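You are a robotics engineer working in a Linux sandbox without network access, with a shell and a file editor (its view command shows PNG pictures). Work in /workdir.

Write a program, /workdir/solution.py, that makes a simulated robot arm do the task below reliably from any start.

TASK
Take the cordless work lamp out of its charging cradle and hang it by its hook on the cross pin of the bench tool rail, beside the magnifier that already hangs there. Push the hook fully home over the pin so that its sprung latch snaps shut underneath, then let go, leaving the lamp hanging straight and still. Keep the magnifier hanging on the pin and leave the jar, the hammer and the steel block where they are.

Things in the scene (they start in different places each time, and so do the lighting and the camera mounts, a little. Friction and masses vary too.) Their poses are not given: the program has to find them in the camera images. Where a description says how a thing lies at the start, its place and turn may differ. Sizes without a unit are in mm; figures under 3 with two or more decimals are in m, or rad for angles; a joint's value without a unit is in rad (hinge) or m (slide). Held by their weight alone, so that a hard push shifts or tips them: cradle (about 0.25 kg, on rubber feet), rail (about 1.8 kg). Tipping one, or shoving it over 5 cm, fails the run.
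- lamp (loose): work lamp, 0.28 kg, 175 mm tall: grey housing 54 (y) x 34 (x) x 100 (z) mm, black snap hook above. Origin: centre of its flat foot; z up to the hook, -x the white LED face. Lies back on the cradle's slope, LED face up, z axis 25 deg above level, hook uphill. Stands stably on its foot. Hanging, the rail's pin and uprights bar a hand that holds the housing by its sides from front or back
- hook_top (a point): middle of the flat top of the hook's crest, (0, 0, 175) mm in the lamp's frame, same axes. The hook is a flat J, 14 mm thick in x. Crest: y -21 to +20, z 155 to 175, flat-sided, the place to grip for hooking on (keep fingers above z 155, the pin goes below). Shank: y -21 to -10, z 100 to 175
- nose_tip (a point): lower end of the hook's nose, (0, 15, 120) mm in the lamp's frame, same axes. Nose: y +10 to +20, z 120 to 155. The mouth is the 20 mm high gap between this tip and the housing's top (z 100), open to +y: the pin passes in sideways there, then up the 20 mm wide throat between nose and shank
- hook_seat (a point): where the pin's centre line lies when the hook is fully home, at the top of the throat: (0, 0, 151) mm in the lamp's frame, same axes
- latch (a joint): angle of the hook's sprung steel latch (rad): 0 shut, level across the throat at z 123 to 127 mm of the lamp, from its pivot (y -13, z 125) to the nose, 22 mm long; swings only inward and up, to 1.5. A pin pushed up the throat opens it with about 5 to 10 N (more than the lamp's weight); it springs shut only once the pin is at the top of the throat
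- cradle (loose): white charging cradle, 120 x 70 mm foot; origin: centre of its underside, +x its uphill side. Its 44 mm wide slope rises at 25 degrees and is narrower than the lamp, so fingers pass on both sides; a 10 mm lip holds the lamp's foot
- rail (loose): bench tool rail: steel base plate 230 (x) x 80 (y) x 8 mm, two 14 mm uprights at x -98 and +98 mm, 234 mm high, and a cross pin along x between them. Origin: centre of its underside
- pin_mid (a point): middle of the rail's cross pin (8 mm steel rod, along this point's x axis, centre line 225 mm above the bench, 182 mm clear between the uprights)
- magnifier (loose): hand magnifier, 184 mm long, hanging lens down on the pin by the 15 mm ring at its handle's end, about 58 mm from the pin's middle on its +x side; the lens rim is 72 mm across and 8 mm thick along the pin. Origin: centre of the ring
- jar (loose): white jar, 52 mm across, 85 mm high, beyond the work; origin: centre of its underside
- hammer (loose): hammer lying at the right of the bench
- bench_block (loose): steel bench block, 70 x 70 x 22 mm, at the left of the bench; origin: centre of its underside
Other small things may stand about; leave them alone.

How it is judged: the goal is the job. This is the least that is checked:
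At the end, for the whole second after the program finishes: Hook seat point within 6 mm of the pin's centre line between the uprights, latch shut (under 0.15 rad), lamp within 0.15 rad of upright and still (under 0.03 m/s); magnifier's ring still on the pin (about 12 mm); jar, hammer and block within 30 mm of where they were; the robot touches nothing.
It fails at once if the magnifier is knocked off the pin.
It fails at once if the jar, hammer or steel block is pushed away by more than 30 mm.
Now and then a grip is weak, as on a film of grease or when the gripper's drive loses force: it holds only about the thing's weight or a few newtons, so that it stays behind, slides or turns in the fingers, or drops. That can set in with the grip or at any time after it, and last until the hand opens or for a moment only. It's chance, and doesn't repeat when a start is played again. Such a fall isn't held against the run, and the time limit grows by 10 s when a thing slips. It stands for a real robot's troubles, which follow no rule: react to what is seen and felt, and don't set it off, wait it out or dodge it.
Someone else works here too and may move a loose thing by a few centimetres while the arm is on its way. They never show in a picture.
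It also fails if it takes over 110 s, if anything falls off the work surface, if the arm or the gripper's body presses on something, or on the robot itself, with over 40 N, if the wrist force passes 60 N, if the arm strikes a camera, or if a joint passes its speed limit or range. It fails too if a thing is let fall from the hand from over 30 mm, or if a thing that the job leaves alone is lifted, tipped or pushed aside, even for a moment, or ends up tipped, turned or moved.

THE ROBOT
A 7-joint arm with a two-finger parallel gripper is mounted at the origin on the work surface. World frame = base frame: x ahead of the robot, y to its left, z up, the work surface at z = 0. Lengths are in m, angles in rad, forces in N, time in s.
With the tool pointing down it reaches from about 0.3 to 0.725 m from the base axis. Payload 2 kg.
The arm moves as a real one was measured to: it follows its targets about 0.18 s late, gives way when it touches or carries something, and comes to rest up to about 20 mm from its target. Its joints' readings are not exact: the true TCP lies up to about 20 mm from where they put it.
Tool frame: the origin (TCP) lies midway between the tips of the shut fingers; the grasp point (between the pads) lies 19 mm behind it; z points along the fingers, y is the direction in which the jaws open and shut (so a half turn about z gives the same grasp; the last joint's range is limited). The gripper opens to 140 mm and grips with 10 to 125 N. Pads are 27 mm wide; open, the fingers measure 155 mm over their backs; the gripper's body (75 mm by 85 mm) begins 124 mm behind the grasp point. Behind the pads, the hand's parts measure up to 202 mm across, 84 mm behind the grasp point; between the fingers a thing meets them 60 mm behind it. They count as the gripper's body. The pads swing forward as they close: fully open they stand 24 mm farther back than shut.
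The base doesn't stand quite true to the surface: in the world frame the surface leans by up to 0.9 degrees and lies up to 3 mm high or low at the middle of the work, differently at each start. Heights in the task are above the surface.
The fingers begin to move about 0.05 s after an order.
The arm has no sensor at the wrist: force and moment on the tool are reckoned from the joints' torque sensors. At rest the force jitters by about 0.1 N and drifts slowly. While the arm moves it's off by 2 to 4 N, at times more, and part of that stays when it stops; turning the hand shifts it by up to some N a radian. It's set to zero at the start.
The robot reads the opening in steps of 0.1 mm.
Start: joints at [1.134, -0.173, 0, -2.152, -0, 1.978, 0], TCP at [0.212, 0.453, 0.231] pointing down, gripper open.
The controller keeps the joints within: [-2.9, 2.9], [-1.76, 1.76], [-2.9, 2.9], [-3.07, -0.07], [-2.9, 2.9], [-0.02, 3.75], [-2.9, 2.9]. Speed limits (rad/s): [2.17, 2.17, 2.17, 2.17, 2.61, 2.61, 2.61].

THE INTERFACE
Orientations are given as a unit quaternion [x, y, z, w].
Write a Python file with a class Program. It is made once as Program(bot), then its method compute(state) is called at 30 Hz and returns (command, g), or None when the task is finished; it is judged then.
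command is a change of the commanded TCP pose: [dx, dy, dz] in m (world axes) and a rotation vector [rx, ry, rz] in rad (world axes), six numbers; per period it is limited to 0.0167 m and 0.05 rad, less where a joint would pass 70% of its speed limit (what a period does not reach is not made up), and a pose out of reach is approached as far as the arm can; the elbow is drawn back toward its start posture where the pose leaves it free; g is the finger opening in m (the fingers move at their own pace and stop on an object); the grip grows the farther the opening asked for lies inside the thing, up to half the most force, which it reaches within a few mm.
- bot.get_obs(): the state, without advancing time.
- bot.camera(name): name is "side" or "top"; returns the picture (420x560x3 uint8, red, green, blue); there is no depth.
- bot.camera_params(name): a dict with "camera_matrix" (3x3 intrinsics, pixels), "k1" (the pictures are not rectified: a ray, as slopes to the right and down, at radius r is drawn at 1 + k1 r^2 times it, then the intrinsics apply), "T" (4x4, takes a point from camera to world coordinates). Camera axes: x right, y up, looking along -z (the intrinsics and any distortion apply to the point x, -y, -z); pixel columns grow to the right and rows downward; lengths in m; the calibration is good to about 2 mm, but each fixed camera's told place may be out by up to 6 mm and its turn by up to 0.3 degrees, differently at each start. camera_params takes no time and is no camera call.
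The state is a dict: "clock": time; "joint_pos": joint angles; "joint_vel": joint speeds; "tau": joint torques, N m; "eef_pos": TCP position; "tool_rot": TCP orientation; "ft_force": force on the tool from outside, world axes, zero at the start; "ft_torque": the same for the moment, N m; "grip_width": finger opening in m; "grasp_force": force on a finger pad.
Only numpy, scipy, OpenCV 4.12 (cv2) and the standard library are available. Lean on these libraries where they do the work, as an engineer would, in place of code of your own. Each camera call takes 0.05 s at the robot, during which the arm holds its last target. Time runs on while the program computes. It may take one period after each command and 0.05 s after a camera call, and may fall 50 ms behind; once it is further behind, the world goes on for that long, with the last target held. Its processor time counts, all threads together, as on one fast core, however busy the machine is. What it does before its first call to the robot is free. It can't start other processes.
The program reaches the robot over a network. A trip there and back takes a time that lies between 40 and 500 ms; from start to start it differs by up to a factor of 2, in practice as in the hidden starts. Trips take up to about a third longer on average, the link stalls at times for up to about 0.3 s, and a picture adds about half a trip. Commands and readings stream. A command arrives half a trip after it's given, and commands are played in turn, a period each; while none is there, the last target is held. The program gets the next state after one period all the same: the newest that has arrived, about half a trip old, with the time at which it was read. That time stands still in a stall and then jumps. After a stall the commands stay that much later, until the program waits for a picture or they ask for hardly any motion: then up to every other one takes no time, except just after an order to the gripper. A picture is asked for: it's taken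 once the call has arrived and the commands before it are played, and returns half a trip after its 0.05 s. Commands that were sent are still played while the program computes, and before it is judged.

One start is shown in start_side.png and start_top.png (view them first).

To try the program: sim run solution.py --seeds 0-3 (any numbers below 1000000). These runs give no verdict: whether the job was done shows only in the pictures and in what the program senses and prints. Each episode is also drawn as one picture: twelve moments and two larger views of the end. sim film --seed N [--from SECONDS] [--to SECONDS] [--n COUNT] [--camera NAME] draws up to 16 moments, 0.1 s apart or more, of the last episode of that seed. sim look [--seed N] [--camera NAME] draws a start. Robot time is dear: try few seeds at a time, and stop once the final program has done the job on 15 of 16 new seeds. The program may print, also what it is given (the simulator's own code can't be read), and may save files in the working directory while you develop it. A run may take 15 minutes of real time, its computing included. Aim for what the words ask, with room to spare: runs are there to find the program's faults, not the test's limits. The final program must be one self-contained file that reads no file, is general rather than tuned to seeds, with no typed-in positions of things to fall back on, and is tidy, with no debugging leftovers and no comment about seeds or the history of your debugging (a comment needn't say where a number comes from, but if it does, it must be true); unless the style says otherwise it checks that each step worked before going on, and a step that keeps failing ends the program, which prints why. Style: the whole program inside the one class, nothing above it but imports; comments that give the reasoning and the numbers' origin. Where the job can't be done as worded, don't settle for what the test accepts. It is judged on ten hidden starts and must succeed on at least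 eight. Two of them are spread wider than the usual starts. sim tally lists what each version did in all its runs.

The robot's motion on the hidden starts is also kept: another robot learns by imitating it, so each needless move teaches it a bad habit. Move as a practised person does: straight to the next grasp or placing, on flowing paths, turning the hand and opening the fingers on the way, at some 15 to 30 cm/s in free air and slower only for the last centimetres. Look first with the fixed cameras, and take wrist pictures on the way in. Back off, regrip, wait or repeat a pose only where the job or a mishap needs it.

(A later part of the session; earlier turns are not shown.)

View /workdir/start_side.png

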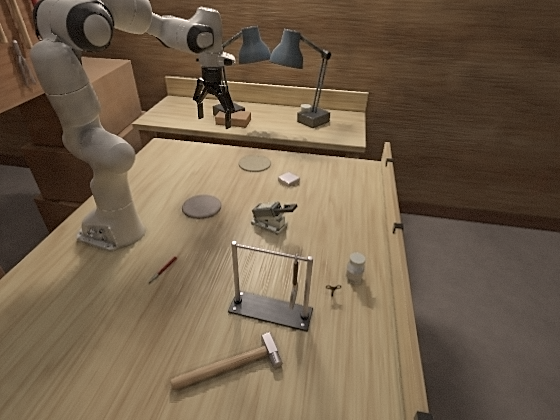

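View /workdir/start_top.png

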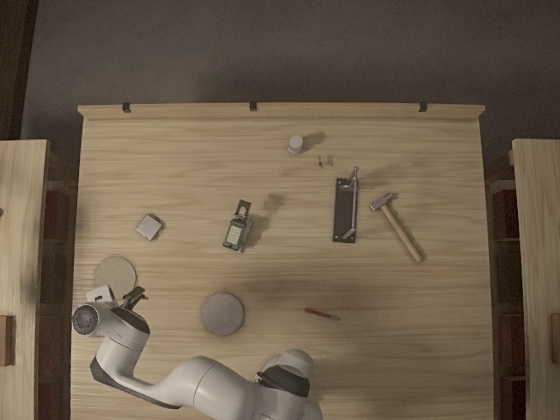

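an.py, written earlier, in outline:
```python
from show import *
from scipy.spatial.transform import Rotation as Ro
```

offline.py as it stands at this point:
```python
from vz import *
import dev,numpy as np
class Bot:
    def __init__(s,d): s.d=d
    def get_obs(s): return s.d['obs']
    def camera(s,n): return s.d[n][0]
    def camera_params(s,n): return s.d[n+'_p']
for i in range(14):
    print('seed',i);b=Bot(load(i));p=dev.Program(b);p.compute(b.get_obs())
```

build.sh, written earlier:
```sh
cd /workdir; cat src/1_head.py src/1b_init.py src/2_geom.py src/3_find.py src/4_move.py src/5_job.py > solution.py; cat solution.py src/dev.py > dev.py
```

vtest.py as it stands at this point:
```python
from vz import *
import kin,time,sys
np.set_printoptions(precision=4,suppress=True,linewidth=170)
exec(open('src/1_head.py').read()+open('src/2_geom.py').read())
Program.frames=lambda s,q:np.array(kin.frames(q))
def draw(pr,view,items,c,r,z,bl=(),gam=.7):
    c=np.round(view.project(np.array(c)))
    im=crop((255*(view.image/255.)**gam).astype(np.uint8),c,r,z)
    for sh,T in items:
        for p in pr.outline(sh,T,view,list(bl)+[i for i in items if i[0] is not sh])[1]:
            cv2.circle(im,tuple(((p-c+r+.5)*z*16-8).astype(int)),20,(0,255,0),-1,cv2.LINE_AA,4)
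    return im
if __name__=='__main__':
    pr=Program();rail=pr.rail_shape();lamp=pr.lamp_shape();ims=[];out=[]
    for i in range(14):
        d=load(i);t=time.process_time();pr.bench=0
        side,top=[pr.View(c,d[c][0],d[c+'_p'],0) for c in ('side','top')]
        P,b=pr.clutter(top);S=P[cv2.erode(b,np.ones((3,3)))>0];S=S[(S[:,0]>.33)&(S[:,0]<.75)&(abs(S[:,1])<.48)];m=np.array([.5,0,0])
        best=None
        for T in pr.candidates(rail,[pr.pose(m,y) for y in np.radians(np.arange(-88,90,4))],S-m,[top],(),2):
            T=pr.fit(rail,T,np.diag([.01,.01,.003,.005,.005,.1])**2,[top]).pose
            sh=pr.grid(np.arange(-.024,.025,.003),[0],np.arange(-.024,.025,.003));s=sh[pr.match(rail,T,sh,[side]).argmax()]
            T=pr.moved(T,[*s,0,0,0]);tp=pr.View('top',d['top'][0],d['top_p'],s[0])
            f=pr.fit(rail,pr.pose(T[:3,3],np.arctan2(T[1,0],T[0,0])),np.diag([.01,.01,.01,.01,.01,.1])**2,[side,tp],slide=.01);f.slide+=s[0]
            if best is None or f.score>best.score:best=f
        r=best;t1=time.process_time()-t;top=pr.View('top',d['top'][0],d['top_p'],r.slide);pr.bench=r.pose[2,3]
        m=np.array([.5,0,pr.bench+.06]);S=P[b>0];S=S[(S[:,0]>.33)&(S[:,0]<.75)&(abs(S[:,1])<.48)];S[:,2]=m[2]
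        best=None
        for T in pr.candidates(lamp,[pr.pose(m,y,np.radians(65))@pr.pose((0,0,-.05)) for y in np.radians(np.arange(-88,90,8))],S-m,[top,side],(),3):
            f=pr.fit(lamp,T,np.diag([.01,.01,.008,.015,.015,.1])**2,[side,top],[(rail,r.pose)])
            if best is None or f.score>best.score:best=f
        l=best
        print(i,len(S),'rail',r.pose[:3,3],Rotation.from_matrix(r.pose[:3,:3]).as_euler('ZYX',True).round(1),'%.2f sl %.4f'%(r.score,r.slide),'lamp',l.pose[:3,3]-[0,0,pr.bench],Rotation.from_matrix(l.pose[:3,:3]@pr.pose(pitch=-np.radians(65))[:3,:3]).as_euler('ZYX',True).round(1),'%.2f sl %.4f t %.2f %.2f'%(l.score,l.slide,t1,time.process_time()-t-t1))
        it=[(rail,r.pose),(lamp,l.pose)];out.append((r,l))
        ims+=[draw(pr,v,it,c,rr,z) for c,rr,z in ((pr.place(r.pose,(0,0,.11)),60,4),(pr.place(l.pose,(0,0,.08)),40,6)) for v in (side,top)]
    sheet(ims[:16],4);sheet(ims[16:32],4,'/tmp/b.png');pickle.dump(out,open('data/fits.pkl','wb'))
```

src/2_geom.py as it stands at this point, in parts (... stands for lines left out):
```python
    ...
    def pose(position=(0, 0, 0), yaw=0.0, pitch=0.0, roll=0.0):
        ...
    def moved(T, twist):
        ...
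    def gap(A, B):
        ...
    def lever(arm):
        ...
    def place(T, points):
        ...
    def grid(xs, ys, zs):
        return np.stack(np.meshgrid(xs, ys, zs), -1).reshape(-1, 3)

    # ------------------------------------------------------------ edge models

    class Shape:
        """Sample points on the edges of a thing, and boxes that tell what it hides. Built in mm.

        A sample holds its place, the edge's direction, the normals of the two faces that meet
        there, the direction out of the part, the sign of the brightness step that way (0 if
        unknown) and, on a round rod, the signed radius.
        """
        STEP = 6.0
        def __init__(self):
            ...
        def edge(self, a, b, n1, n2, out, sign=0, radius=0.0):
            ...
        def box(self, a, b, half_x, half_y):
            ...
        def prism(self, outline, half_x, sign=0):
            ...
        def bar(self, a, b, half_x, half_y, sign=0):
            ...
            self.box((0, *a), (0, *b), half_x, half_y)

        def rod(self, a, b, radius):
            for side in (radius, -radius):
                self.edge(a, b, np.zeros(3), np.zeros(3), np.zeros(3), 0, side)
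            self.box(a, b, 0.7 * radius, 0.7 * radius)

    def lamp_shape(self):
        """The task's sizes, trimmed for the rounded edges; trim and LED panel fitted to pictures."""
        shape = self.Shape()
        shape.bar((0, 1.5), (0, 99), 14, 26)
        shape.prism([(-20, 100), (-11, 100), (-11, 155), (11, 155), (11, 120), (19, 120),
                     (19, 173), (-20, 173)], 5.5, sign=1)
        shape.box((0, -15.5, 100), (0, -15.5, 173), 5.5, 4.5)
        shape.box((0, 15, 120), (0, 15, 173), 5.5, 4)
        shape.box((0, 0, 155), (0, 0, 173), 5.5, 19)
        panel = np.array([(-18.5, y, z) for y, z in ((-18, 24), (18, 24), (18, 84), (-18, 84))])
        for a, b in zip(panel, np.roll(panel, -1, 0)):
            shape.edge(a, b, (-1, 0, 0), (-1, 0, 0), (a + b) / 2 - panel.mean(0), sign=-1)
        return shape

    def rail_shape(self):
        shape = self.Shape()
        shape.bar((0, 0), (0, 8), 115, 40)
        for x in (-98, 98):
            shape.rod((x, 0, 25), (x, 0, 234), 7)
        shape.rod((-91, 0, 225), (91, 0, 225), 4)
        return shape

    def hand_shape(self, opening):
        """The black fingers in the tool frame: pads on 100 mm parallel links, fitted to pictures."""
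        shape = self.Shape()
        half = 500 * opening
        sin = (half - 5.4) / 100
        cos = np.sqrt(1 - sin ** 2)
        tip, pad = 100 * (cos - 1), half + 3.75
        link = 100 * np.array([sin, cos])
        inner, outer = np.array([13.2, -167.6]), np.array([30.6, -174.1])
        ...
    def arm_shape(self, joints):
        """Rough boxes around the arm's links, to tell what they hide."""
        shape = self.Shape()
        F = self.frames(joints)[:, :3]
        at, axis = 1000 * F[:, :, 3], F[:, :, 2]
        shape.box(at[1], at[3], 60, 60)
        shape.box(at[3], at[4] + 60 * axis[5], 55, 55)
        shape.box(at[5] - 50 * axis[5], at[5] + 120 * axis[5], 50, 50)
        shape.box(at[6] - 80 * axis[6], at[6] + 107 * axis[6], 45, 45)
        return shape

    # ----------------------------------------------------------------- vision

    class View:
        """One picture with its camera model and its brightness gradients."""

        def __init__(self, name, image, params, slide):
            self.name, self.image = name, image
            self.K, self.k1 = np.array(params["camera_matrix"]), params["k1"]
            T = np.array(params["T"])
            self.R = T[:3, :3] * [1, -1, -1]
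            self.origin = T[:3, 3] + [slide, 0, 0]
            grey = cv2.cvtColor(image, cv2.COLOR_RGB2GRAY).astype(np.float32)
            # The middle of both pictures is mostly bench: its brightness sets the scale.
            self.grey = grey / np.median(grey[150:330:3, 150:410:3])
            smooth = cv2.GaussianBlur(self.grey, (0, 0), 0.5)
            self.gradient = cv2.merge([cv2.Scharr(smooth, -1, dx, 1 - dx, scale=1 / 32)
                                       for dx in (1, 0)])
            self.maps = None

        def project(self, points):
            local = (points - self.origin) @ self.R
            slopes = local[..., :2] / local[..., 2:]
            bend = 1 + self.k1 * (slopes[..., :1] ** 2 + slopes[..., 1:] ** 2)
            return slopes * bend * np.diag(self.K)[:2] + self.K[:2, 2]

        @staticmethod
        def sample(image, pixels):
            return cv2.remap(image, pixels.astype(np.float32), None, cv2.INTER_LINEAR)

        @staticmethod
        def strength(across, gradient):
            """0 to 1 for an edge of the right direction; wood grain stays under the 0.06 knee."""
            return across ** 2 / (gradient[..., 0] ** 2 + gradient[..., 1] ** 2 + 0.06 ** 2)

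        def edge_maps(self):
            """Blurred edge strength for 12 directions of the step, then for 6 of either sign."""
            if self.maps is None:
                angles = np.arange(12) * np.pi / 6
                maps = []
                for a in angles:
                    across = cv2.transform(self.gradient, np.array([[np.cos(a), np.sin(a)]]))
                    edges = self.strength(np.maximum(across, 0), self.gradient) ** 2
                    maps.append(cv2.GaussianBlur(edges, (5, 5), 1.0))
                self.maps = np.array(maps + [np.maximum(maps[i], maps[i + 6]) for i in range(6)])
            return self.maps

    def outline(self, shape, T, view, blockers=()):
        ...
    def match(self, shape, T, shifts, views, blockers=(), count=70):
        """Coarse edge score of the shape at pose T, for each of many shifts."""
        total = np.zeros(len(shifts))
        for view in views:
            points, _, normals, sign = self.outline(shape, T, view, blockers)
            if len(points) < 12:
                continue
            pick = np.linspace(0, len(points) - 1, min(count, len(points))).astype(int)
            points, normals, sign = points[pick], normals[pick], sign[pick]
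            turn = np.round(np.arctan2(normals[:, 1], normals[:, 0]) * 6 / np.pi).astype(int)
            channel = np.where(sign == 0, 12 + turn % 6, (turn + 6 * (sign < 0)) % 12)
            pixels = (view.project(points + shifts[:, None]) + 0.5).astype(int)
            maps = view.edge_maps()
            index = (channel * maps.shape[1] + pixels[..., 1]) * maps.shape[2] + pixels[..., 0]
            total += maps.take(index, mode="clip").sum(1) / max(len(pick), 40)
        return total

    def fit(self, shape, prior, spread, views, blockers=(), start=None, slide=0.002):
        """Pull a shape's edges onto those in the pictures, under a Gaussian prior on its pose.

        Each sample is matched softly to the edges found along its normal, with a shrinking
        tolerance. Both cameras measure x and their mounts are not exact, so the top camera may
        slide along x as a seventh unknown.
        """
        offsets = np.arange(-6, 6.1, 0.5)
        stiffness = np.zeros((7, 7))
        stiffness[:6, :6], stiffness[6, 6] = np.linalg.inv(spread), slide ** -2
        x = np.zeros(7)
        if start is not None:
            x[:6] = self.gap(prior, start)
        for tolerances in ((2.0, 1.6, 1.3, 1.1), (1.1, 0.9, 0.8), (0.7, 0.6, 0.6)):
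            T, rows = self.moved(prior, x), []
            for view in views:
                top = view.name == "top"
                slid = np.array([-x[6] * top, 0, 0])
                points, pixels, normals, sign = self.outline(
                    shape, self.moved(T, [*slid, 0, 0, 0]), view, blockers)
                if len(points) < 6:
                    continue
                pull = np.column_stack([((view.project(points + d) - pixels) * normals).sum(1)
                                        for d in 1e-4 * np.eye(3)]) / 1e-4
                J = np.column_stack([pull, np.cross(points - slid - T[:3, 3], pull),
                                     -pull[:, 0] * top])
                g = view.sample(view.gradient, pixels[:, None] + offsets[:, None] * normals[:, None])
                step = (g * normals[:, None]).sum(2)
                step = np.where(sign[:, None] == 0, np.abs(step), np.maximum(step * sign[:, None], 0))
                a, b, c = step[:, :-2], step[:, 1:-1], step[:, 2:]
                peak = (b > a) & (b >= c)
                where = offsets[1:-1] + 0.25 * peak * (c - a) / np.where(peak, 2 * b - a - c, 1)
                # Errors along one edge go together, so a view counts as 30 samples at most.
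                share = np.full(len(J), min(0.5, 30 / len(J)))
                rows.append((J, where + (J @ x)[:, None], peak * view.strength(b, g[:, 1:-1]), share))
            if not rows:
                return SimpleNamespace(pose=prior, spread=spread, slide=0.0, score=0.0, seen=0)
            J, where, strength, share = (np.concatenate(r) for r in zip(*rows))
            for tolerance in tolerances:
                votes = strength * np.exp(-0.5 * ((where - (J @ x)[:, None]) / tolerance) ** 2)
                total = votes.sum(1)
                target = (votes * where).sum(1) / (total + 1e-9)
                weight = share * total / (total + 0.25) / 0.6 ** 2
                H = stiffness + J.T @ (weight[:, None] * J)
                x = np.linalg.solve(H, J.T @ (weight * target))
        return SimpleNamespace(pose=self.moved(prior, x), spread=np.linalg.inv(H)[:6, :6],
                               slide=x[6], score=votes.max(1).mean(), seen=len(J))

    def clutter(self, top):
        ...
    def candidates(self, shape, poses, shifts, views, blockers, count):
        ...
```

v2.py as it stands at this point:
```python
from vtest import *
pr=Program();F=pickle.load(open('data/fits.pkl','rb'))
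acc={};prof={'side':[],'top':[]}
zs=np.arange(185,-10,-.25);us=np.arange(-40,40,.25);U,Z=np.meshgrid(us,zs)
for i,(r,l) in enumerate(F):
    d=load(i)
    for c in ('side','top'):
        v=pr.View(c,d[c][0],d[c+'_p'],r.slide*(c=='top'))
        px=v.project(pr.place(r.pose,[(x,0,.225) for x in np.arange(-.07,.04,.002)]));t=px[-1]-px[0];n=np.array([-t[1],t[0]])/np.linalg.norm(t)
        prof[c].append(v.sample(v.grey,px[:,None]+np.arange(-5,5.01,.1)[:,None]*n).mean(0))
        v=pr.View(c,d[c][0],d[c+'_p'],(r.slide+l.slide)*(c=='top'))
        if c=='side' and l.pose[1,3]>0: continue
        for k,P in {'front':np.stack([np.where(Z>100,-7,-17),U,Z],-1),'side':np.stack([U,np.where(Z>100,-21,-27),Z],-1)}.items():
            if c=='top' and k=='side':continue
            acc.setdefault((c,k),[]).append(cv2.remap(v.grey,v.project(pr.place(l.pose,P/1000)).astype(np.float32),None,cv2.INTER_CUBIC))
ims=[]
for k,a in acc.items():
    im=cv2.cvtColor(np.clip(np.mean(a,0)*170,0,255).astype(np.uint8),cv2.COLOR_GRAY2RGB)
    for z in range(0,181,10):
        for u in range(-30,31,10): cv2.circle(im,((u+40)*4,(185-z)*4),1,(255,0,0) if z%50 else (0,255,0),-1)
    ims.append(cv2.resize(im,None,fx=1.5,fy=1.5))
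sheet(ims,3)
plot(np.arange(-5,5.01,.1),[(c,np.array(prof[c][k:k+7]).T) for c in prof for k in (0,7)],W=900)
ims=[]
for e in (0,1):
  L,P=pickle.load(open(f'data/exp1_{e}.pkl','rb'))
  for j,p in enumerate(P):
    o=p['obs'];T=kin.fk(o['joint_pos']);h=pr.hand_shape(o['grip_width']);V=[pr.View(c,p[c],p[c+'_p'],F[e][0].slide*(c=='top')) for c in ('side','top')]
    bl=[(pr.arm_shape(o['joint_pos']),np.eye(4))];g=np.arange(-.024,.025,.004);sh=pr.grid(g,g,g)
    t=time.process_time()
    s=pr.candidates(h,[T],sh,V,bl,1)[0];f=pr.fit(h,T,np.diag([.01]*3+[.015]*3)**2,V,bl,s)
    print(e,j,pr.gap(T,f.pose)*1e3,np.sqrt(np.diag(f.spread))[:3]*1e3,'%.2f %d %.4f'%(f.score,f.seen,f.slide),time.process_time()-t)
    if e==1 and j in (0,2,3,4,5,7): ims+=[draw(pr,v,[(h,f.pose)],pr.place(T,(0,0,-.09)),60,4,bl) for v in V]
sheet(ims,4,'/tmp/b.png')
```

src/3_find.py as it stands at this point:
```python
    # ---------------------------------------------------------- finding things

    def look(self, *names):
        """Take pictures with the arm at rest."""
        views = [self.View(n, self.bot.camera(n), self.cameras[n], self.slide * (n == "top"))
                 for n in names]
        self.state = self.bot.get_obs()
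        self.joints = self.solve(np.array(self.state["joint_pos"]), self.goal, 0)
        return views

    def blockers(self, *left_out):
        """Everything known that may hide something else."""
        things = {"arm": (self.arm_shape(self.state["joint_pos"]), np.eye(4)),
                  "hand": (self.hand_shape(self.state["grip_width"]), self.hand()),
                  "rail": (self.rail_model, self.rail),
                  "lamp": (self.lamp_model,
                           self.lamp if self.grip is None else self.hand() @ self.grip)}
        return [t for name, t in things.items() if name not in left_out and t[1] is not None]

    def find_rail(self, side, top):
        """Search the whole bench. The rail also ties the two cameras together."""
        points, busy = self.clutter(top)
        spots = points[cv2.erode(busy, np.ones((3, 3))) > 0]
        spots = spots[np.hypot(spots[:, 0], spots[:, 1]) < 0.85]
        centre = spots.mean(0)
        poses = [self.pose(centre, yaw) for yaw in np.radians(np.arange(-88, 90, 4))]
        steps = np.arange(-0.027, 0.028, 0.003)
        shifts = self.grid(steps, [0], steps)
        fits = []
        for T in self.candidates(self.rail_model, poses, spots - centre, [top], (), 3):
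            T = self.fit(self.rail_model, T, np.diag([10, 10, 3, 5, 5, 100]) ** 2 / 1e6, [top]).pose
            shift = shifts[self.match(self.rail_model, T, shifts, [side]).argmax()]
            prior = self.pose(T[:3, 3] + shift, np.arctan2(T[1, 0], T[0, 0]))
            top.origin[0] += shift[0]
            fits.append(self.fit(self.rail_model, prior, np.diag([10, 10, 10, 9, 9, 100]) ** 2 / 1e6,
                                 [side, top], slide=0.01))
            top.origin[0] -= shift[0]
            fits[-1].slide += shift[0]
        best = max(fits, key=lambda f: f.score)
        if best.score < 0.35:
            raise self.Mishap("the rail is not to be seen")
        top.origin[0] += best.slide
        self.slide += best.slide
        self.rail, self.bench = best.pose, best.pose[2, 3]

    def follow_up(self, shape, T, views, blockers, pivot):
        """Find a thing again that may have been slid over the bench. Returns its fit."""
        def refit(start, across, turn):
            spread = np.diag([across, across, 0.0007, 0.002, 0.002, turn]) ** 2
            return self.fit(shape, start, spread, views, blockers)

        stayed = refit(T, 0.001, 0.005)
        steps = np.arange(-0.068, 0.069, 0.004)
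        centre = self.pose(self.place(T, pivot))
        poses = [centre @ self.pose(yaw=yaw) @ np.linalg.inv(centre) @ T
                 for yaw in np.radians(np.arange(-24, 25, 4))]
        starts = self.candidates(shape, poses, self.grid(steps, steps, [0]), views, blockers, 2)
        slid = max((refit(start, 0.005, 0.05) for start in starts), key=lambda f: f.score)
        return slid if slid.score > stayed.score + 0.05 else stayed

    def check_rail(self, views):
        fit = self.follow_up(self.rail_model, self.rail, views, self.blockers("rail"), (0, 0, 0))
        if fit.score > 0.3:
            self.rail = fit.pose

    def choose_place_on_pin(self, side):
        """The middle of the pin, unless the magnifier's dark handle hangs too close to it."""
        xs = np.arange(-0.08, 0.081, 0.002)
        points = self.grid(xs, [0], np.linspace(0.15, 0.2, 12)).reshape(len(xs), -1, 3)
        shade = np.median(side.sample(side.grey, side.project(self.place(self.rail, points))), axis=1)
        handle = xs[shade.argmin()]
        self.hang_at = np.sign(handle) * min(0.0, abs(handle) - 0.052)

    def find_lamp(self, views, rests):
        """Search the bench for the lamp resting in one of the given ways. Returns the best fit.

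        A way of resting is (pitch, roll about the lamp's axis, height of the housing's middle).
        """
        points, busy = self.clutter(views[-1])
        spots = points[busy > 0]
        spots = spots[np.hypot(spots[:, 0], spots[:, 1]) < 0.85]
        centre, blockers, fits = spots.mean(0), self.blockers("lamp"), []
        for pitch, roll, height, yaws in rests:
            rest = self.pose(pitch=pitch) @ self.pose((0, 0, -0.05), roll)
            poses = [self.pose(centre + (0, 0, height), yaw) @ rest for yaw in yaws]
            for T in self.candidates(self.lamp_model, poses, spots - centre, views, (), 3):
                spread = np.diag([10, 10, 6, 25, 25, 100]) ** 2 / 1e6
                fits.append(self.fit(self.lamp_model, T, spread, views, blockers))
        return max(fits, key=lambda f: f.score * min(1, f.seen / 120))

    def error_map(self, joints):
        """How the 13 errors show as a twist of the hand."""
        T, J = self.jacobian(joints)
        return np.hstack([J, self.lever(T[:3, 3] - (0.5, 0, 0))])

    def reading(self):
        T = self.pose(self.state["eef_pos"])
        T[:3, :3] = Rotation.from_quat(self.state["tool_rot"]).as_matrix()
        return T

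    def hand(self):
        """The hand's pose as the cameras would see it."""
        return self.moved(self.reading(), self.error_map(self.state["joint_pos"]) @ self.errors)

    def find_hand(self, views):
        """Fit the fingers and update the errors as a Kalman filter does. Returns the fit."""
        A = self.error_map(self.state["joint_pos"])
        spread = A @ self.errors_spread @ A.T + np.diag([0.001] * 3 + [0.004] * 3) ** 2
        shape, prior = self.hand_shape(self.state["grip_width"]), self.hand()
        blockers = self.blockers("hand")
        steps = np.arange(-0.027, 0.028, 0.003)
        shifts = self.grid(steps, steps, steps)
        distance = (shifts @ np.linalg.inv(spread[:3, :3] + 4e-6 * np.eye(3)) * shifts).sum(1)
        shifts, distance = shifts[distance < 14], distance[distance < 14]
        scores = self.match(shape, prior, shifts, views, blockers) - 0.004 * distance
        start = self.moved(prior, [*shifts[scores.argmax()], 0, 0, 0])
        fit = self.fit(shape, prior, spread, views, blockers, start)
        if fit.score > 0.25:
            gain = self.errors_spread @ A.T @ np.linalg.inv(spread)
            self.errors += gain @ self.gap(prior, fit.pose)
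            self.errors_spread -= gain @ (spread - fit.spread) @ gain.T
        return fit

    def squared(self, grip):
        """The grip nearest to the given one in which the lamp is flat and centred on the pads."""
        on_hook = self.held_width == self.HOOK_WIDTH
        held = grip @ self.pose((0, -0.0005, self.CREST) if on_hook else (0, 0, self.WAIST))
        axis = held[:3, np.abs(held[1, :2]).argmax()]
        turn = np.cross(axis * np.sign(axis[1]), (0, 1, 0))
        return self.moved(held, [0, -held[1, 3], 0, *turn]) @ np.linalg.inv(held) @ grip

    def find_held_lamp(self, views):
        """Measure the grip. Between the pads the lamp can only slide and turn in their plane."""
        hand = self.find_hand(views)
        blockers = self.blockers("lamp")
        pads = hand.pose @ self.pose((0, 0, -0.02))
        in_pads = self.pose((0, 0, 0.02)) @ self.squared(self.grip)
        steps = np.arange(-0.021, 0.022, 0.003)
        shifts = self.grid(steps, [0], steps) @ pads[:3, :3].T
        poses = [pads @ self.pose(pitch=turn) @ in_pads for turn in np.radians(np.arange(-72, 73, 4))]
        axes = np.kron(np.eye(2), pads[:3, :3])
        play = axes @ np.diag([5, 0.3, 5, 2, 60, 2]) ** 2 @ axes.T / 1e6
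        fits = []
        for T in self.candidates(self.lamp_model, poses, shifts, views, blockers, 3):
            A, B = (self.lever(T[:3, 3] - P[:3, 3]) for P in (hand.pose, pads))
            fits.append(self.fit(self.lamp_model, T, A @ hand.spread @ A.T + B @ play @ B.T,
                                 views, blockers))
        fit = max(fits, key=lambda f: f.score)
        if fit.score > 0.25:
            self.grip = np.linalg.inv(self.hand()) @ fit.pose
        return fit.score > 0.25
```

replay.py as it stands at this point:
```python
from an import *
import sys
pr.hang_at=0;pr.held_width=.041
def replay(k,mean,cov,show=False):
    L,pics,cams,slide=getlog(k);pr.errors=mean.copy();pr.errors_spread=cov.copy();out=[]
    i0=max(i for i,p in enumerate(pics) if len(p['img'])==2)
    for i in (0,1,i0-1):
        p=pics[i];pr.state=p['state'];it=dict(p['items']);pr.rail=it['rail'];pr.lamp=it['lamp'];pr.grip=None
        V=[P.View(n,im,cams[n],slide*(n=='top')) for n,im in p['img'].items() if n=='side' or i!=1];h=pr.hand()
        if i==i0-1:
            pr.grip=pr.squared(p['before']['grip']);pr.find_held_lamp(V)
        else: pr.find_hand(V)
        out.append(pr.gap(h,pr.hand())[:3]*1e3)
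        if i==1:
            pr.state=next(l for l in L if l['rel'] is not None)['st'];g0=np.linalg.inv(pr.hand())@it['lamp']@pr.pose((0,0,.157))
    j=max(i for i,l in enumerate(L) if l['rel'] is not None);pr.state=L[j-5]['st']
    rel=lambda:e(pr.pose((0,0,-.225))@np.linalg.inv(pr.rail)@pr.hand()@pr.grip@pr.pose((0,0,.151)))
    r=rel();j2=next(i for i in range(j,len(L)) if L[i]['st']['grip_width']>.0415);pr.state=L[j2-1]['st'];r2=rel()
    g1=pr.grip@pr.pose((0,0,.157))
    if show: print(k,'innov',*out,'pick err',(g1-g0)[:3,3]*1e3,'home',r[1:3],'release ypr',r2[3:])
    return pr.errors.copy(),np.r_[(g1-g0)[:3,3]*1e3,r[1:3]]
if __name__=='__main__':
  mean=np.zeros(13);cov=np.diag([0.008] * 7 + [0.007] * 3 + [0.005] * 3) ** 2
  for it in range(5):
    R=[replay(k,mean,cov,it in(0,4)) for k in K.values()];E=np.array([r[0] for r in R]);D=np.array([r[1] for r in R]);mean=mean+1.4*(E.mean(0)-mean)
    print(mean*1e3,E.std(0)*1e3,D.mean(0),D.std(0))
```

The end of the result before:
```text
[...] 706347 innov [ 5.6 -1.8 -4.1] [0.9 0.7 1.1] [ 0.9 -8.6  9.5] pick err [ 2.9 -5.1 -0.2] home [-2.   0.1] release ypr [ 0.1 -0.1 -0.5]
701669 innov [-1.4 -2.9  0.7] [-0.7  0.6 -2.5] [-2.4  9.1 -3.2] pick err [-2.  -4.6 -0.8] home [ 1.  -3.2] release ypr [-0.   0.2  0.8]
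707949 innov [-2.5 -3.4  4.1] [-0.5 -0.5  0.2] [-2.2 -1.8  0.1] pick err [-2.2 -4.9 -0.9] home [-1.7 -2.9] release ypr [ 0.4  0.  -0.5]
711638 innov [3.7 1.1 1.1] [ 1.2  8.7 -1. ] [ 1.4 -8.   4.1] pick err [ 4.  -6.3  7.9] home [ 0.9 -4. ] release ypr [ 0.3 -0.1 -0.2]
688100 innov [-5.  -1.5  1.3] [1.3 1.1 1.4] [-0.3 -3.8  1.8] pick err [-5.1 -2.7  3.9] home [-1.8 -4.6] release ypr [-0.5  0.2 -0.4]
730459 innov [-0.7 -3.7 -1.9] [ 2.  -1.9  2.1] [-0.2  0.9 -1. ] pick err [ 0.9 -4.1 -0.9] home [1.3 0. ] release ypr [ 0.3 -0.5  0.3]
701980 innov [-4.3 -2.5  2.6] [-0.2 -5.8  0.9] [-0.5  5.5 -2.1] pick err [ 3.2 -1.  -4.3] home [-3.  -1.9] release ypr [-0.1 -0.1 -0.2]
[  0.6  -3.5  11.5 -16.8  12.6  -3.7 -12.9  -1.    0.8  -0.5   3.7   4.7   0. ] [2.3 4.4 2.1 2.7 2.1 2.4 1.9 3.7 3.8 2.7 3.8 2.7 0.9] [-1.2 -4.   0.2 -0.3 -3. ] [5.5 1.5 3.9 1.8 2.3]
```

```bash
cd /workdir; cat > an3.py <<'E'
from replay import *
for s,k in K.items():
    L,pics,cams,slide=getlog(k);Y=[l for l in L if l['rel'] is not None];i=next(i for i,l in enumerate(Y) if l['press']>0);Y=Y[i-8:]
    z=np.array([l['rel'][2] for l in Y]);F=np.array([l['st']['ft_force'][2] for l in Y]);F-=F[:10].mean();j=np.argmax(F>3.5)
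    print(s,'onset',(z[j-1:j+1]-z[-8]).round(1),F[j-1:j+2].round(1),'home %.1f'%z[-8])
# held-lamp fit: view by view
ims=[]
for s,k in K.items():
    L,pics,cams,slide=getlog(k);i0=max(i for i,p in enumerate(pics) if len(p['img'])==2);p=pics[i0-1];b=p['before'];it=dict(p['items'])
    pr.state=p['state'];pr.errors=b['errors'].copy();pr.errors_spread=b['errors_spread'].copy();pr.rail=it['rail'];pr.grip=pr.squared(b['grip'])
    V=[P.View(n,im,cams[n],slide*(n=='top')) for n,im in p['img'].items()];pr.find_held_lamp(V);T=pr.hand()@pr.grip
    zs=np.arange(185,-15,-.5);us=np.arange(-30,30,.5);U,Z=np.meshgrid(us,zs);v=V[1]
    im=cv2.remap(v.grey,v.project(pr.place(T,np.stack([U,np.where(Z>-99,-27,-21),Z],-1)/1000)).astype(np.float32),None,cv2.INTER_CUBIC)
    im=cv2.cvtColor(np.clip(im*200,0,255).astype(np.uint8),cv2.COLOR_GRAY2RGB)
    for z in (0,100): im[(185-z)*2,::6]=(255,0,0)
    ims.append(cv2.resize(im,None,fx=1.6,fy=1.6))
sheet(ims,10)
E
python3 an3.py
```

View /tmp/a.png

```text
0 onset [34.1 32. ] [0.7 6.3 7.5] home -4.2
1 onset [34.2 31.7] [2.3 5.6 6. ] home -1.5
2 onset [35.1 32.3] [-0.4  5.8  6.7] home -6.8
3 onset [32.9 31.5] [3.  7.6 7.9] home 0.9
4 onset [33.6 32. ] [0.5 3.9 6.3] home -2.0
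5 onset [35.5 32.4] [2.3 4.6 8.6] home -3.4
6 onset [34.2 32.1] [-0.5  6.1  8.5] home -2.7
7 onset [34.3 32. ] [ 2.5  8.1 10.5] home -3.1
8 onset [34.2 31.8] [-0.2  5.5  8.1] home -1.9
9 onset [34.7 32.4] [2.3 5.3 8.9] home -6.4
```

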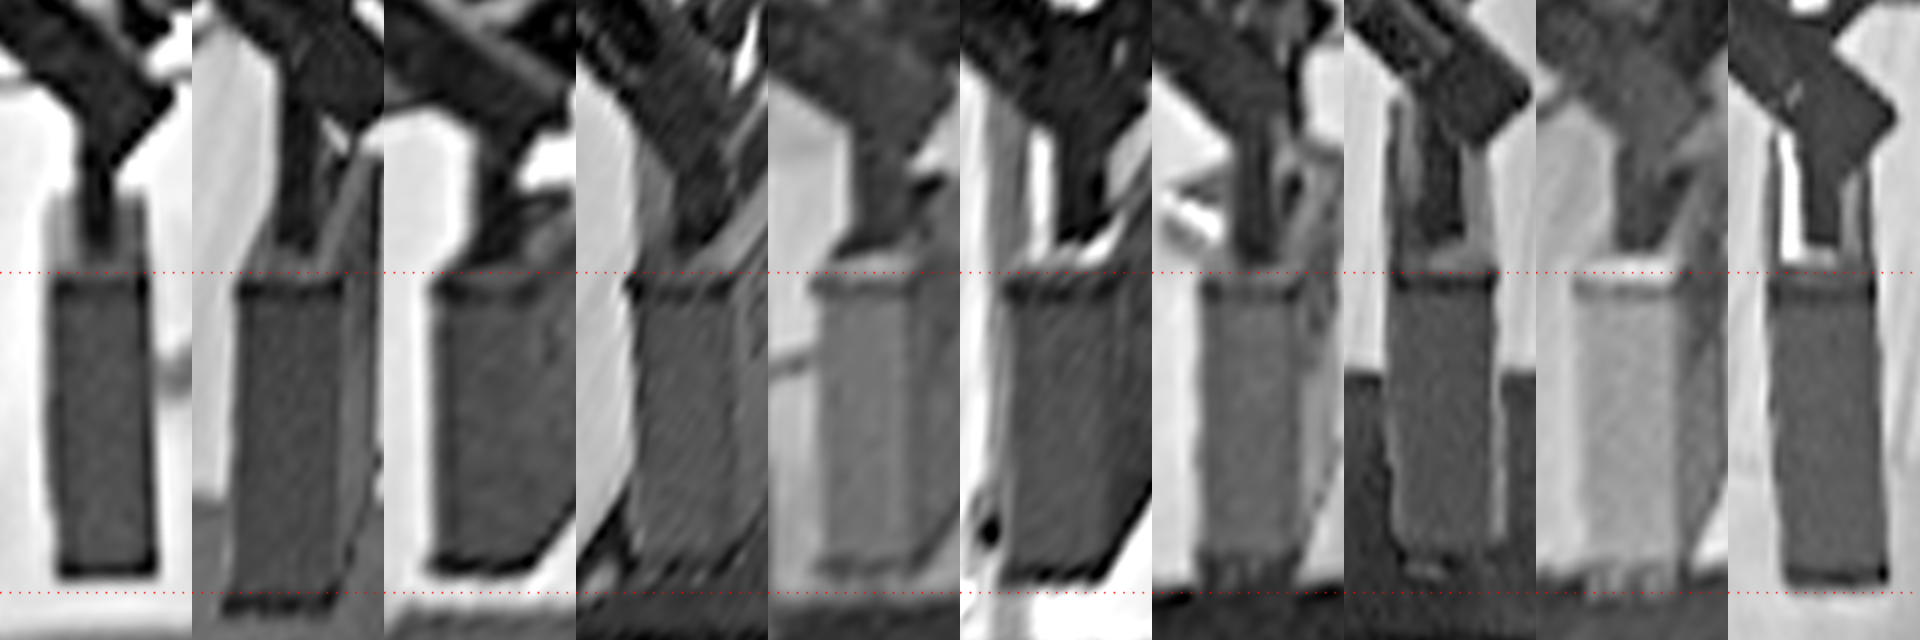

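```bash
cd /workdir; cat > an4.py <<'E'
from replay import *
ims=[]
for s in (1,5):
    L,pics,cams,slide=getlog(K[s]);print([round(l['st']['grip_width']*1e3,1) for l in L if l['rel'] is not None][::10])
    for p in pics[2:4]+pics[4:5]:
        T=dict(pics[2]['items'])['lamp']
        ims.append(draw(P.View('side',p['img']['side'],cams['side'],0),[],pr.place(T,(0,0.03,.08)),40,7,dots=False))
sheet(ims,3)
E
python3 an4.py
```

View /tmp/a.png

```text
[40.8, 40.8, 40.8, 40.7, 40.7, 40.7, 40.7, 40.7, 40.7, 40.7, 40.7, 40.7, 40.7, 40.7, 40.7, 40.7, 40.7, 40.7, 40.7, 40.7, 40.7, 40.7, 40.7, 40.7, 40.7, 40.7, 40.7]
[39.3, 39.3, 39.3, 39.3, 39.3, 39.3, 39.3, 39.3, 39.3, 39.3, 39.3, 39.3, 39.3, 39.3, 39.3, 39.3, 39.3, 39.3, 39.3, 39.3, 39.3, 39.3]
```

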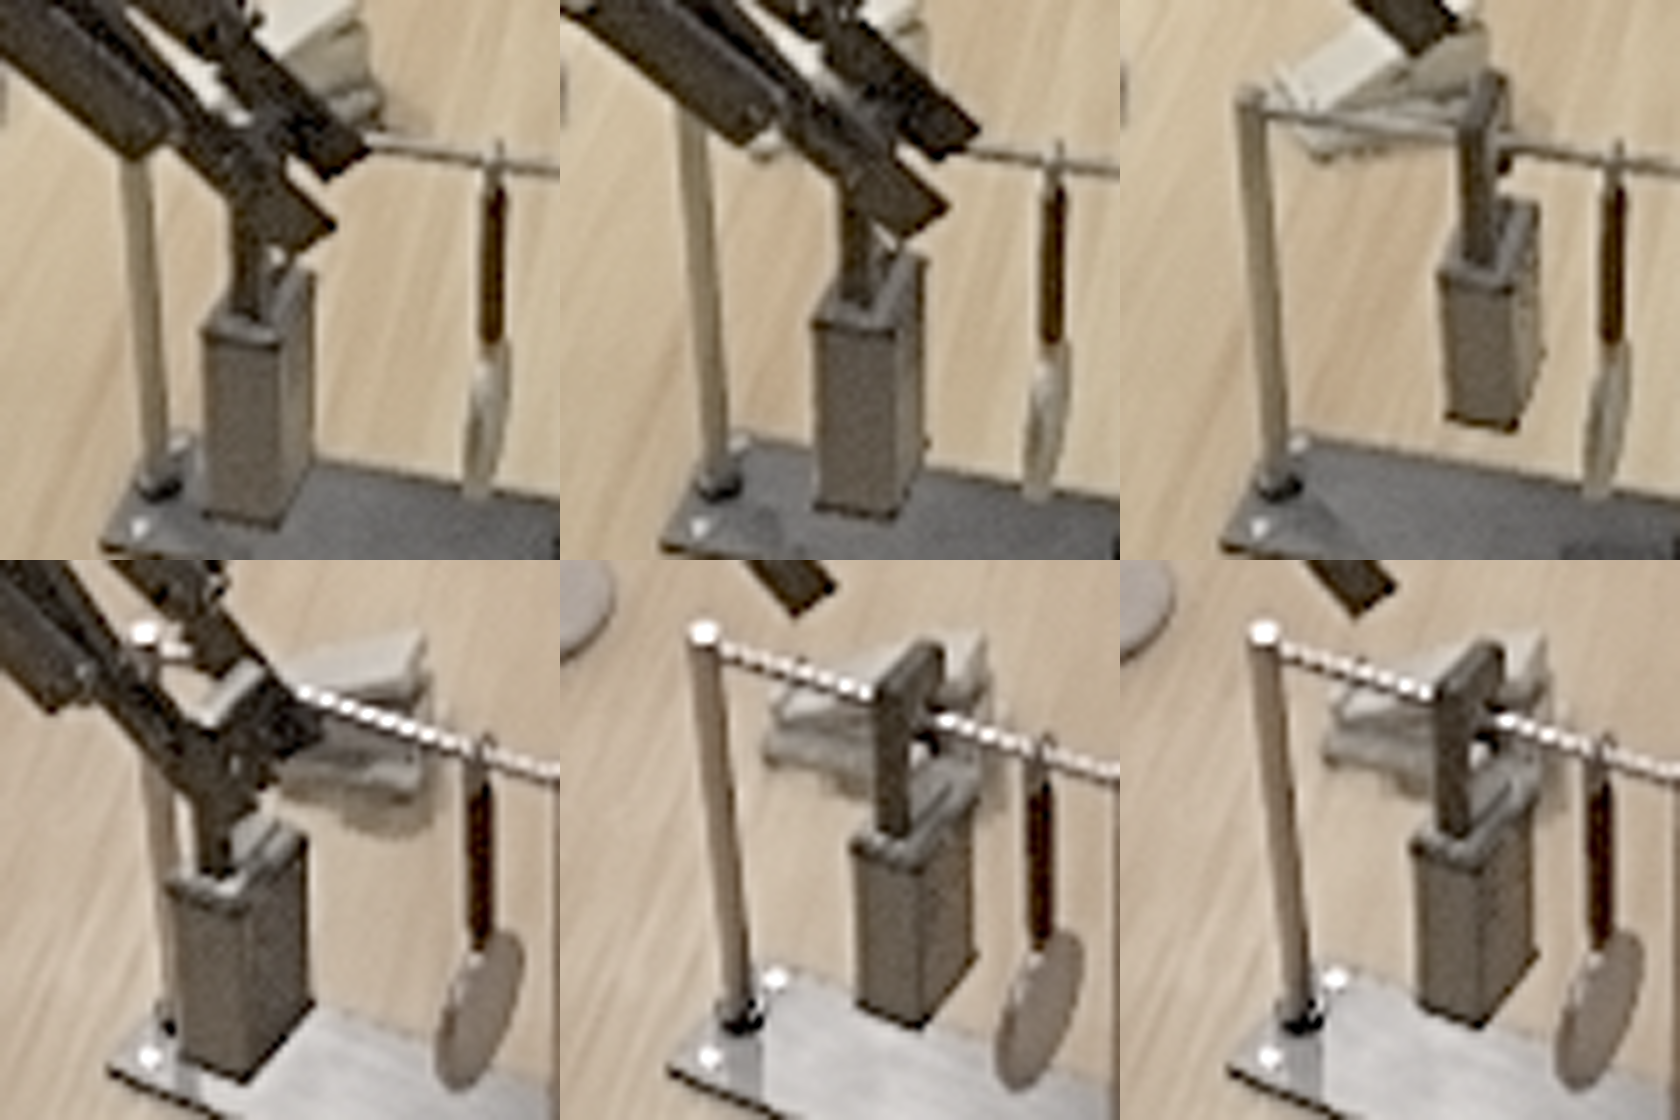

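```bash
cd /workdir; python3 - <<'E'
s=open('src/2_geom.py').read()
s=s.replace('''the sign of the brightness step that way (0 if
        unknown) and, on a round rod, the signed radius.
        """
        STEP = 6.0''','''the sign of the brightness step that way (0 if
        unknown, LINE for a thin dark line) and, on a round rod, the signed radius.
        """
        STEP, LINE = 6.0, -2''')
s=s.replace('''                step = np.where(sign[:, None] == 0, np.abs(step), np.maximum(step * sign[:, None], 0))
''','''                line = sign == self.Shape.LINE
                g[line] *= 0
                step[line] = -np.gradient(step[line], axis=1)
                step = np.where(sign[:, None] == 0, np.abs(step), np.maximum(step * sign[:, None], 0))
''')
s=s.replace('''                rows.append((J, where + (J @ x)[:, None], peak * view.strength(b, g[:, 1:-1]), share))''','''                strength = peak * view.strength(b, np.maximum(b ** 2, (g[:, 1:-1] ** 2).sum(2)))
                rows.append((J, where + (J @ x)[:, None], strength, share))''')
s=s.replace('''        def strength(across, gradient):''','''        def strength(across, energy):''').replace("(gradient[..., 0] ** 2 + gradient[..., 1] ** 2 + 0.06 ** 2)","(energy + 0.06 ** 2)")
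s=s.replace('''                maps = []
''','''                energy, maps = (self.gradient ** 2).sum(2), []
''').replace("np.maximum(across, 0), self.gradient)","np.maximum(across, 0), energy)").replace("                g[line] *= 0\n","")
s=s.replace("np.where(sign == 0, 12","np.where(np.abs(sign) != 1, 12")
s=s.replace('''                weight = share''','''                weight = share''')
s=s.replace("slide=x[6], score=votes.max(1).mean(), seen=len(J))","slide=x[6], score=votes.max(1).mean(), seen=len(J))")
open('src/2_geom.py','w').write(s)
E
sh build.sh; cat > v4.py <<'E'
from replay import *
P.Shape.STEP=4
def lampS(p):
    hx,hy,z0,z1,tx,ty,kx,ky,kt,px,py,pa,pb,ti,b0,b1,bx,by,nt=p
    shape = P.Shape();X,Y,Z=np.eye(3)
    for sx in (1,-1):
        shape.edge((sx*bx,-hy+3,b0),(sx*bx,hy-3,b0),sx*X,sx*X,Z,-2);shape.edge((sx*bx,-hy+3,b1),(sx*bx,hy-3,b1),sx*X,sx*X,Z,-2)
        shape.edge((-hx,sx*by,b0),(hx,sx*by,b0),sx*Y,sx*Y,Z,-2);shape.edge((-hx,sx*by,b1),(hx,sx*by,b1),sx*Y,sx*Y,Z,-2)
        for sy in (1,-1): shape.edge((sx*hx,sy*hy,8),(sx*hx,sy*hy,90),sx*X,sy*Y,sx*X+sy*Y)
        shape.edge((sx*bx,-hy,z0),(sx*bx,hy,z0),sx*X,-Z,sx*X-Z,1);shape.edge((-hx,sx*by,z0),(hx,sx*by,z0),sx*Y,-Z,sx*Y-Z,1)
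        shape.edge((sx*tx,-ty,z1),(sx*tx,ty,z1),sx*X,Z,sx*X+Z,1);shape.edge((-tx,sx*ty,z1),(tx,sx*ty,z1),sx*Y,Z,sx*Y+Z,1)
    shape.box((0,0,2),(0,0,96),13,24)
    shape.prism([(-.5-ky, 100), (-ti, 100), (-ti, 153), (ti, 153), (ti, nt), (ky-.5, nt),(ky-.5, kt), (-.5-ky, kt)], kx, sign=1)
    shape.box((0, -15.5, 100), (0, -15.5, kt), kx, 4.);shape.box((0, 15, nt), (0, 15, kt), kx, 3.5);shape.box((0, 0, 155), (0, 0, kt), kx, 18.5)
    panel = np.array([(-px, -py, pa), (-px, py, pa), (-px, py, pb), (-px, -py, pb)], float)
    for a, b in zip(panel, np.roll(panel, -1, 0)): shape.edge(a, b, (-1, 0, 0), (-1, 0, 0), (a + b) / 2 - panel.mean(0), sign=-1)
    return shape
D=[];F=pickle.load(open('data/fits.pkl','rb'))
for i,(r,l) in enumerate(F[:10]):
    d=load(i);D.append(([P.View(c,d[c][0],d[c+'_p'],r.slide*(c=='top')) for c in ('side','top')],l.pose,np.diag([.005]*3+[.01,.01,.05])**2,[]))
for s,k in list(K.items())[2:]:
    L,pics,cams,slide=getlog(k)
    for p in pics[-2:]:
        b=p['before'];pr.state=p['state'];pr.errors=b['errors'];pr.rail=b['rail'];pr.grip=None;pr.lamp=None
        V=[P.View('side',p['img']['side'],cams['side'],0)];T=pr.on_pin(.151,0,0);bl=pr.blockers('lamp')[1:];ax=np.kron(np.eye(2),T[:3,:3]);A=pr.lever(-.151*T[:3,2])
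        sp=A@ax@np.diag([6,.1,.1,8,20,30])**2@ax.T@A.T/1e6;g=np.arange(-.015,.016,.002)
        f=pr.fit(pr.lamp_model,T,sp,V,bl,pr.candidates(pr.lamp_model,[T],pr.grid(g,[0],[0]),V,bl,1)[0]);T=pr.moved(T,[*(T[:3,0]*(T[:3,0]@(f.pose[:3,3]-T[:3,3]))),0,0,0]);D.append((V,T,sp,bl))
def f(p):
    s=lampS(p);return np.mean([pr.fit(s,T,sp,V,bl).score for V,T,sp,bl in D])
from multiprocessing import Pool
p=np.array([14,26,1,97,14,25,5.5,19.5,173,18.5,18,23,83,11,4.5,92,17,27,120.]);b=f(p);print(b)
with Pool(4) as pool:
  for st in (1,1,1,.5,.5):
    for i in range(len(p)):
        Q=[p+np.eye(len(p))[i]*st*m for m in (1,-1,2,-2)];v=pool.map(f,Q)
        if max(v)>b+2e-4:b,p=max(v),Q[np.argmax(v)]
    print(b,p)
E
OMP_NUM_THREADS=1 python3 v4.py; python3 -c "
from an import *
print([getlog(k)[0][-70]['st']['grip_width'].__round__(4) for k in K.values()])"
```

```text
0.5445665406239552
0.5828767870163672 [ 16.   25.    2.   97.   16.   24.    5.5  19.5 172.   18.5  18.   24.   84.   13.    6.5  92.   16.   26.  120. ]
0.5879394068716075 [ 16.   25.    2.   97.   16.   24.    6.5  19.5 172.   17.5  18.   24.   84.   13.    6.5  91.   15.   25.  121. ]
0.589452805730539 [ 16.   25.    2.   98.   16.   24.    6.5  19.5 172.   17.5  18.   24.   84.   13.    6.5  91.   15.   25.  121. ]
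0.5932784656560625 [ 16.   25.    2.   98.   16.   24.    6.   19.5 172.5  17.5  17.5  24.5  84.5  13.    6.5  91.   15.   25.  121. ]
0.5937831033638737 [ 16.   25.    2.   98.   16.5  24.    6.   19.5 172.5  17.5  17.5  24.5  84.5  13.    6.5  90.5  15.   25.  121. ]
[0.0393, 0.0407, 0.0392, 0.0391, 0.0393, 0.0393, 0.0385, 0.0392, 0.0392, 0.0396]
```

```bash
cd /workdir; python3 - <<'E'
s=open('src/2_geom.py').read()
a=s.index('    def lamp_shape');b=s.index('    def rail_shape')
s=s[:a]+'''    def lamp_shape(self):
        """The task's sizes, trimmed for rounded edges; trim, bands and panel fitted to pictures."""
        shape = self.Shape()
        up = np.array([0, 0, 1.0])
        corners = np.array([(16, 25, 0), (-16, 25, 0), (-16, -25, 0), (16, -25, 0)], float)
        normals = np.array([(0, 1, 0), (-1, 0, 0), (0, -1, 0), (1, 0, 0)], float)
        for i, (a, n) in enumerate(zip(corners, normals)):
            b, m = corners[(i + 1) % 4], normals[i - 1]
            shape.edge(a + 8 * up, a + 90 * up, n, m, n + m)
            for z, end in ((2, -up), (98, up)):
                shape.edge(a + z * up, b + z * up, n, end, n + end, sign=1)
            for z in (6.5, 91):         # a dark band runs round each end of the housing
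                shape.edge(a + z * up, b + z * up, n, n, up, sign=shape.LINE)
        shape.box((0, 0, 2), (0, 0, 96), 13, 24)
        shape.prism([(-20, 100), (-12, 100), (-12, 153), (12, 153), (12, 121), (19, 121),
                     (19, 172.5), (-20, 172.5)], 6, sign=1)
        shape.box((0, -16, 100), (0, -16, 172), 6, 4)
        shape.box((0, 15.5, 121), (0, 15.5, 172), 6, 3.5)
        shape.box((0, 0, 155), (0, 0, 172), 6, 18.5)
        panel = np.array([(-17.5, 17.5 * y, 54.5 + 30 * z)
                          for y, z in ((-1, -1), (1, -1), (1, 1), (-1, 1))])
        for a, b in zip(panel, np.roll(panel, -1, 0)):
            shape.edge(a, b, (-1, 0, 0), (-1, 0, 0), (a + b) / 2 - panel.mean(0), sign=-1)
        return shape

'''+s[b:]
open('src/2_geom.py','w').write(s)
s=open('src/3_find.py').read()
s=s.replace('''        play = axes @ np.diag([5, 0.3, 5, 2, 60, 2]) ** 2 @ axes.T / 1e6
''','''        # A square grip dents the pads by 1.7 mm; a wider reading means that the lamp sits askew.
        askew = 3 + 5e4 * max(0.0, self.state["grip_width"] - self.held_width + 0.0015)
        play = axes @ np.diag([5, 0.3, 5, askew, 60, askew]) ** 2 @ axes.T / 1e6
''')
open('src/3_find.py','w').write(s)
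E
sh build.sh; sed -i 's/for it in range(5)/for it in range(1)/' replay.py; OMP_NUM_THREADS=1 python3 replay.py; OMP_NUM_THREADS=1 python3 offline.py | grep "lamp\|plan"; cat src/5_job.py | sed -n 1,20p
```

```text
701506 innov [-11.   -6.8  -1.8] [-1.5  3.2 -5.3] [-1.6  3.2 -3.5] pick err [-4.2 -1.3  1.1] home [ 3.2 -5.3] release ypr [ 0.9 -1.2  1.1]
728131 innov [-8.8 -6.8 -3. ] [ 0.4 -4.6 -1.2] [ -4.8  15.4 -10. ] pick err [-15.1  -0.1  -6.2] home [1.6 0.8] release ypr [ 0.4 -0.8 -6. ]
700550 innov [-2.2 -4.  -1.4] [ 6.  10.4  0.7] [-0.  -1.3 -6.4] pick err [ 3.8  0.5 -2.2] home [ 0.1 -6.1] release ypr [ 0.3 -1.2 -0.2]
706347 innov [-4.4 -5.5 -7. ] [0.6 2.5 1.8] [ 1.4 -3.   5.3] pick err [-0.3 -1.6 -0.6] home [-0.1 -0.9] release ypr [ 0.2 -0.7 -0.1]
701669 innov [-11.4  -6.8  -2.6] [ 1.1  5.7 -2.8] [-0.9  4.2 -5.9] pick err [ 0.2  0.5 -3.4] home [ 0.5 -0.5] release ypr [0.3 0.3 0.1]
707949 innov [-12.4  -6.9   1.1] [0.2 1.1 0.4] [-3.1  2.8 -4.6] pick err [-1.5  1.1 -3.2] home [ 0.3 -3.2] release ypr [ 0.5  0.8 -0.2]
711638 innov [-6.1 -3.4 -1.8] [ 3.1 15.1 -3.4] [  1.3 -10.2   1.7] pick err [ 3.5 -2.6  6.6] home [ 1.6 -2.8] release ypr [ 0.4  0.5 -0. ]
688100 innov [-14.6  -5.8  -1.2] [ 1.1  7.5 -0.2] [ 0.  -1.7 -0.8] pick err [-0.7 -1.2  1.6] home [-1.7 -1.5] release ypr [-0.5  0.1 -0.3]
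730459 innov [-10.6  -7.9  -4.8] [ 4.6  5.4 -0.2] [ 0.  -3.3 -3.2] pick err [-0.7 -0.4 -2.3] home [ 1.3 -1.1] release ypr [ 0.4 -0.8  0. ]
701980 innov [-14.1  -6.6  -0.3] [-0.7 -0.9 -0.6] [-0.3  9.2 -5.1] pick err [ 3.5  1.5 -4.6] home [-2.6 -2.8] release ypr [ 0.1  0.8 -0.9]
[  6.4   0.5  11.5 -12.6   6.7  -8.6  -5.1  -2.3   0.6  -1.6   3.4   3.1   2.3] [1.6 4.3 2.6 2.9 1.7 2.7 1.9 4.1 3.2 2.7 3.8 3.  0.9] [-1.2 -0.4 -1.3  0.4 -2.3] [5.2 1.2 3.5 1.6 2.1]
0.6  lamp 0.65 n342 [ 479.4 -164.7   41.     9.    65.1    0.4] hang_at 0.0
0.6 plan lean 45 h 0.141 0.03s
0.8  lamp 0.67 n338 [387.5 214.2  34.5  36.6  65.5  -0.7] hang_at 0.0
0.8 plan lean 45 h 0.141 0.03s
0.7  lamp 0.68 n324 [ 499.6 -243.    40.6  -15.7   64.8    0.9] hang_at 0.0
0.7 plan lean 55 h 0.144 0.09s
0.7  lamp 0.65 n338 [372.4 206.5  38.7  30.9  64.9  -0.9] hang_at 0.0
0.7 plan lean 35 h 0.138 0.25s
0.9  lamp 0.54 n328 [ 536.1 -116.4   41.5   -2.2   65.7   -0.3] hang_at 0.0
0.9 plan lean 55 h 0.144 0.09s
0.6  lamp 0.63 n335 [405.9 129.8  45.3  -7.8  65.1  -1. ] hang_at 0.0
0.6 plan lean 45 h 0.141 0.04s
0.9  lamp 0.57 n353 [ 438.5 -270.    52.3    9.4   64.6    0.2] hang_at 0.0
0.9 plan lean 45 h 0.141 0.03s
0.7  lamp 0.60 n347 [415.  167.9  47.5 -34.3  65.2   0.3] hang_at 0.0
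0.7 plan lean 45 h 0.141 0.03s
0.6  lamp 0.59 n347 [ 374.8 -203.4   41.2  -14.5   65.1    0.3] hang_at 0.0
0.6 plan lean 45 h 0.141 0.03s
0.8  lamp 0.56 n348 [422.8 173.   41.2 -15.8  65.5  -2.4] hang_at -0.001999999999999884
0.8 plan lean 45 h 0.141 0.04s
0.7  lamp 0.61 n337 [ 445.3 -149.6   46.2   -2.5   65.3    1.1] hang_at 0.0
0.7 plan lean 45 h 0.141 0.21s
0.9  lamp 0.48 n351 [ 393.  -310.7   40.3  -11.4   65.4   -0.2] hang_at 0.0
0.9 plan lean 45 h 0.141 0.04s
0.8  lamp 0.64 n347 [508.1 295.1  36.2 -23.3  64.4  -0.8] hang_at 0.0
0.8 plan None 0.20s
Giving up: no plan
0.8  lamp 0.65 n349 [462.1 315.8  41.6  -5.3  65.7  -1.5] hang_at 0.0
0.8 plan lean 55 h 0.144 0.21s
    # ------------------------------------------------------------- planning

    def grasp(self, height, lean, turn, reach, flip):
        """A tool pose in the lamp's frame.

        The fingers reach `reach` past the point at `height` on the lamp's axis, leaning by `lean`
        from that axis toward the direction `turn` (0: the hand is on the LED side).
        """
        return (self.pose((0, 0, height), turn, -lean) @ self.pose(roll=np.pi)
                @ self.pose((0, 0, reach), flip))

    def on_pin(self, height, aside, facing):
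        """The upright lamp with the pin at `height` on it and `aside` out in front of its mouth."""
        return (self.rail @ self.pose((self.hang_at, 0, self.PIN), facing)
                @ self.pose((0, -aside, -height)))

    def hovering(self, T, distance=0.06):
        return T @ self.pose((0, 0, -distance))

    def lift_legs(self, lamp, grip):
```

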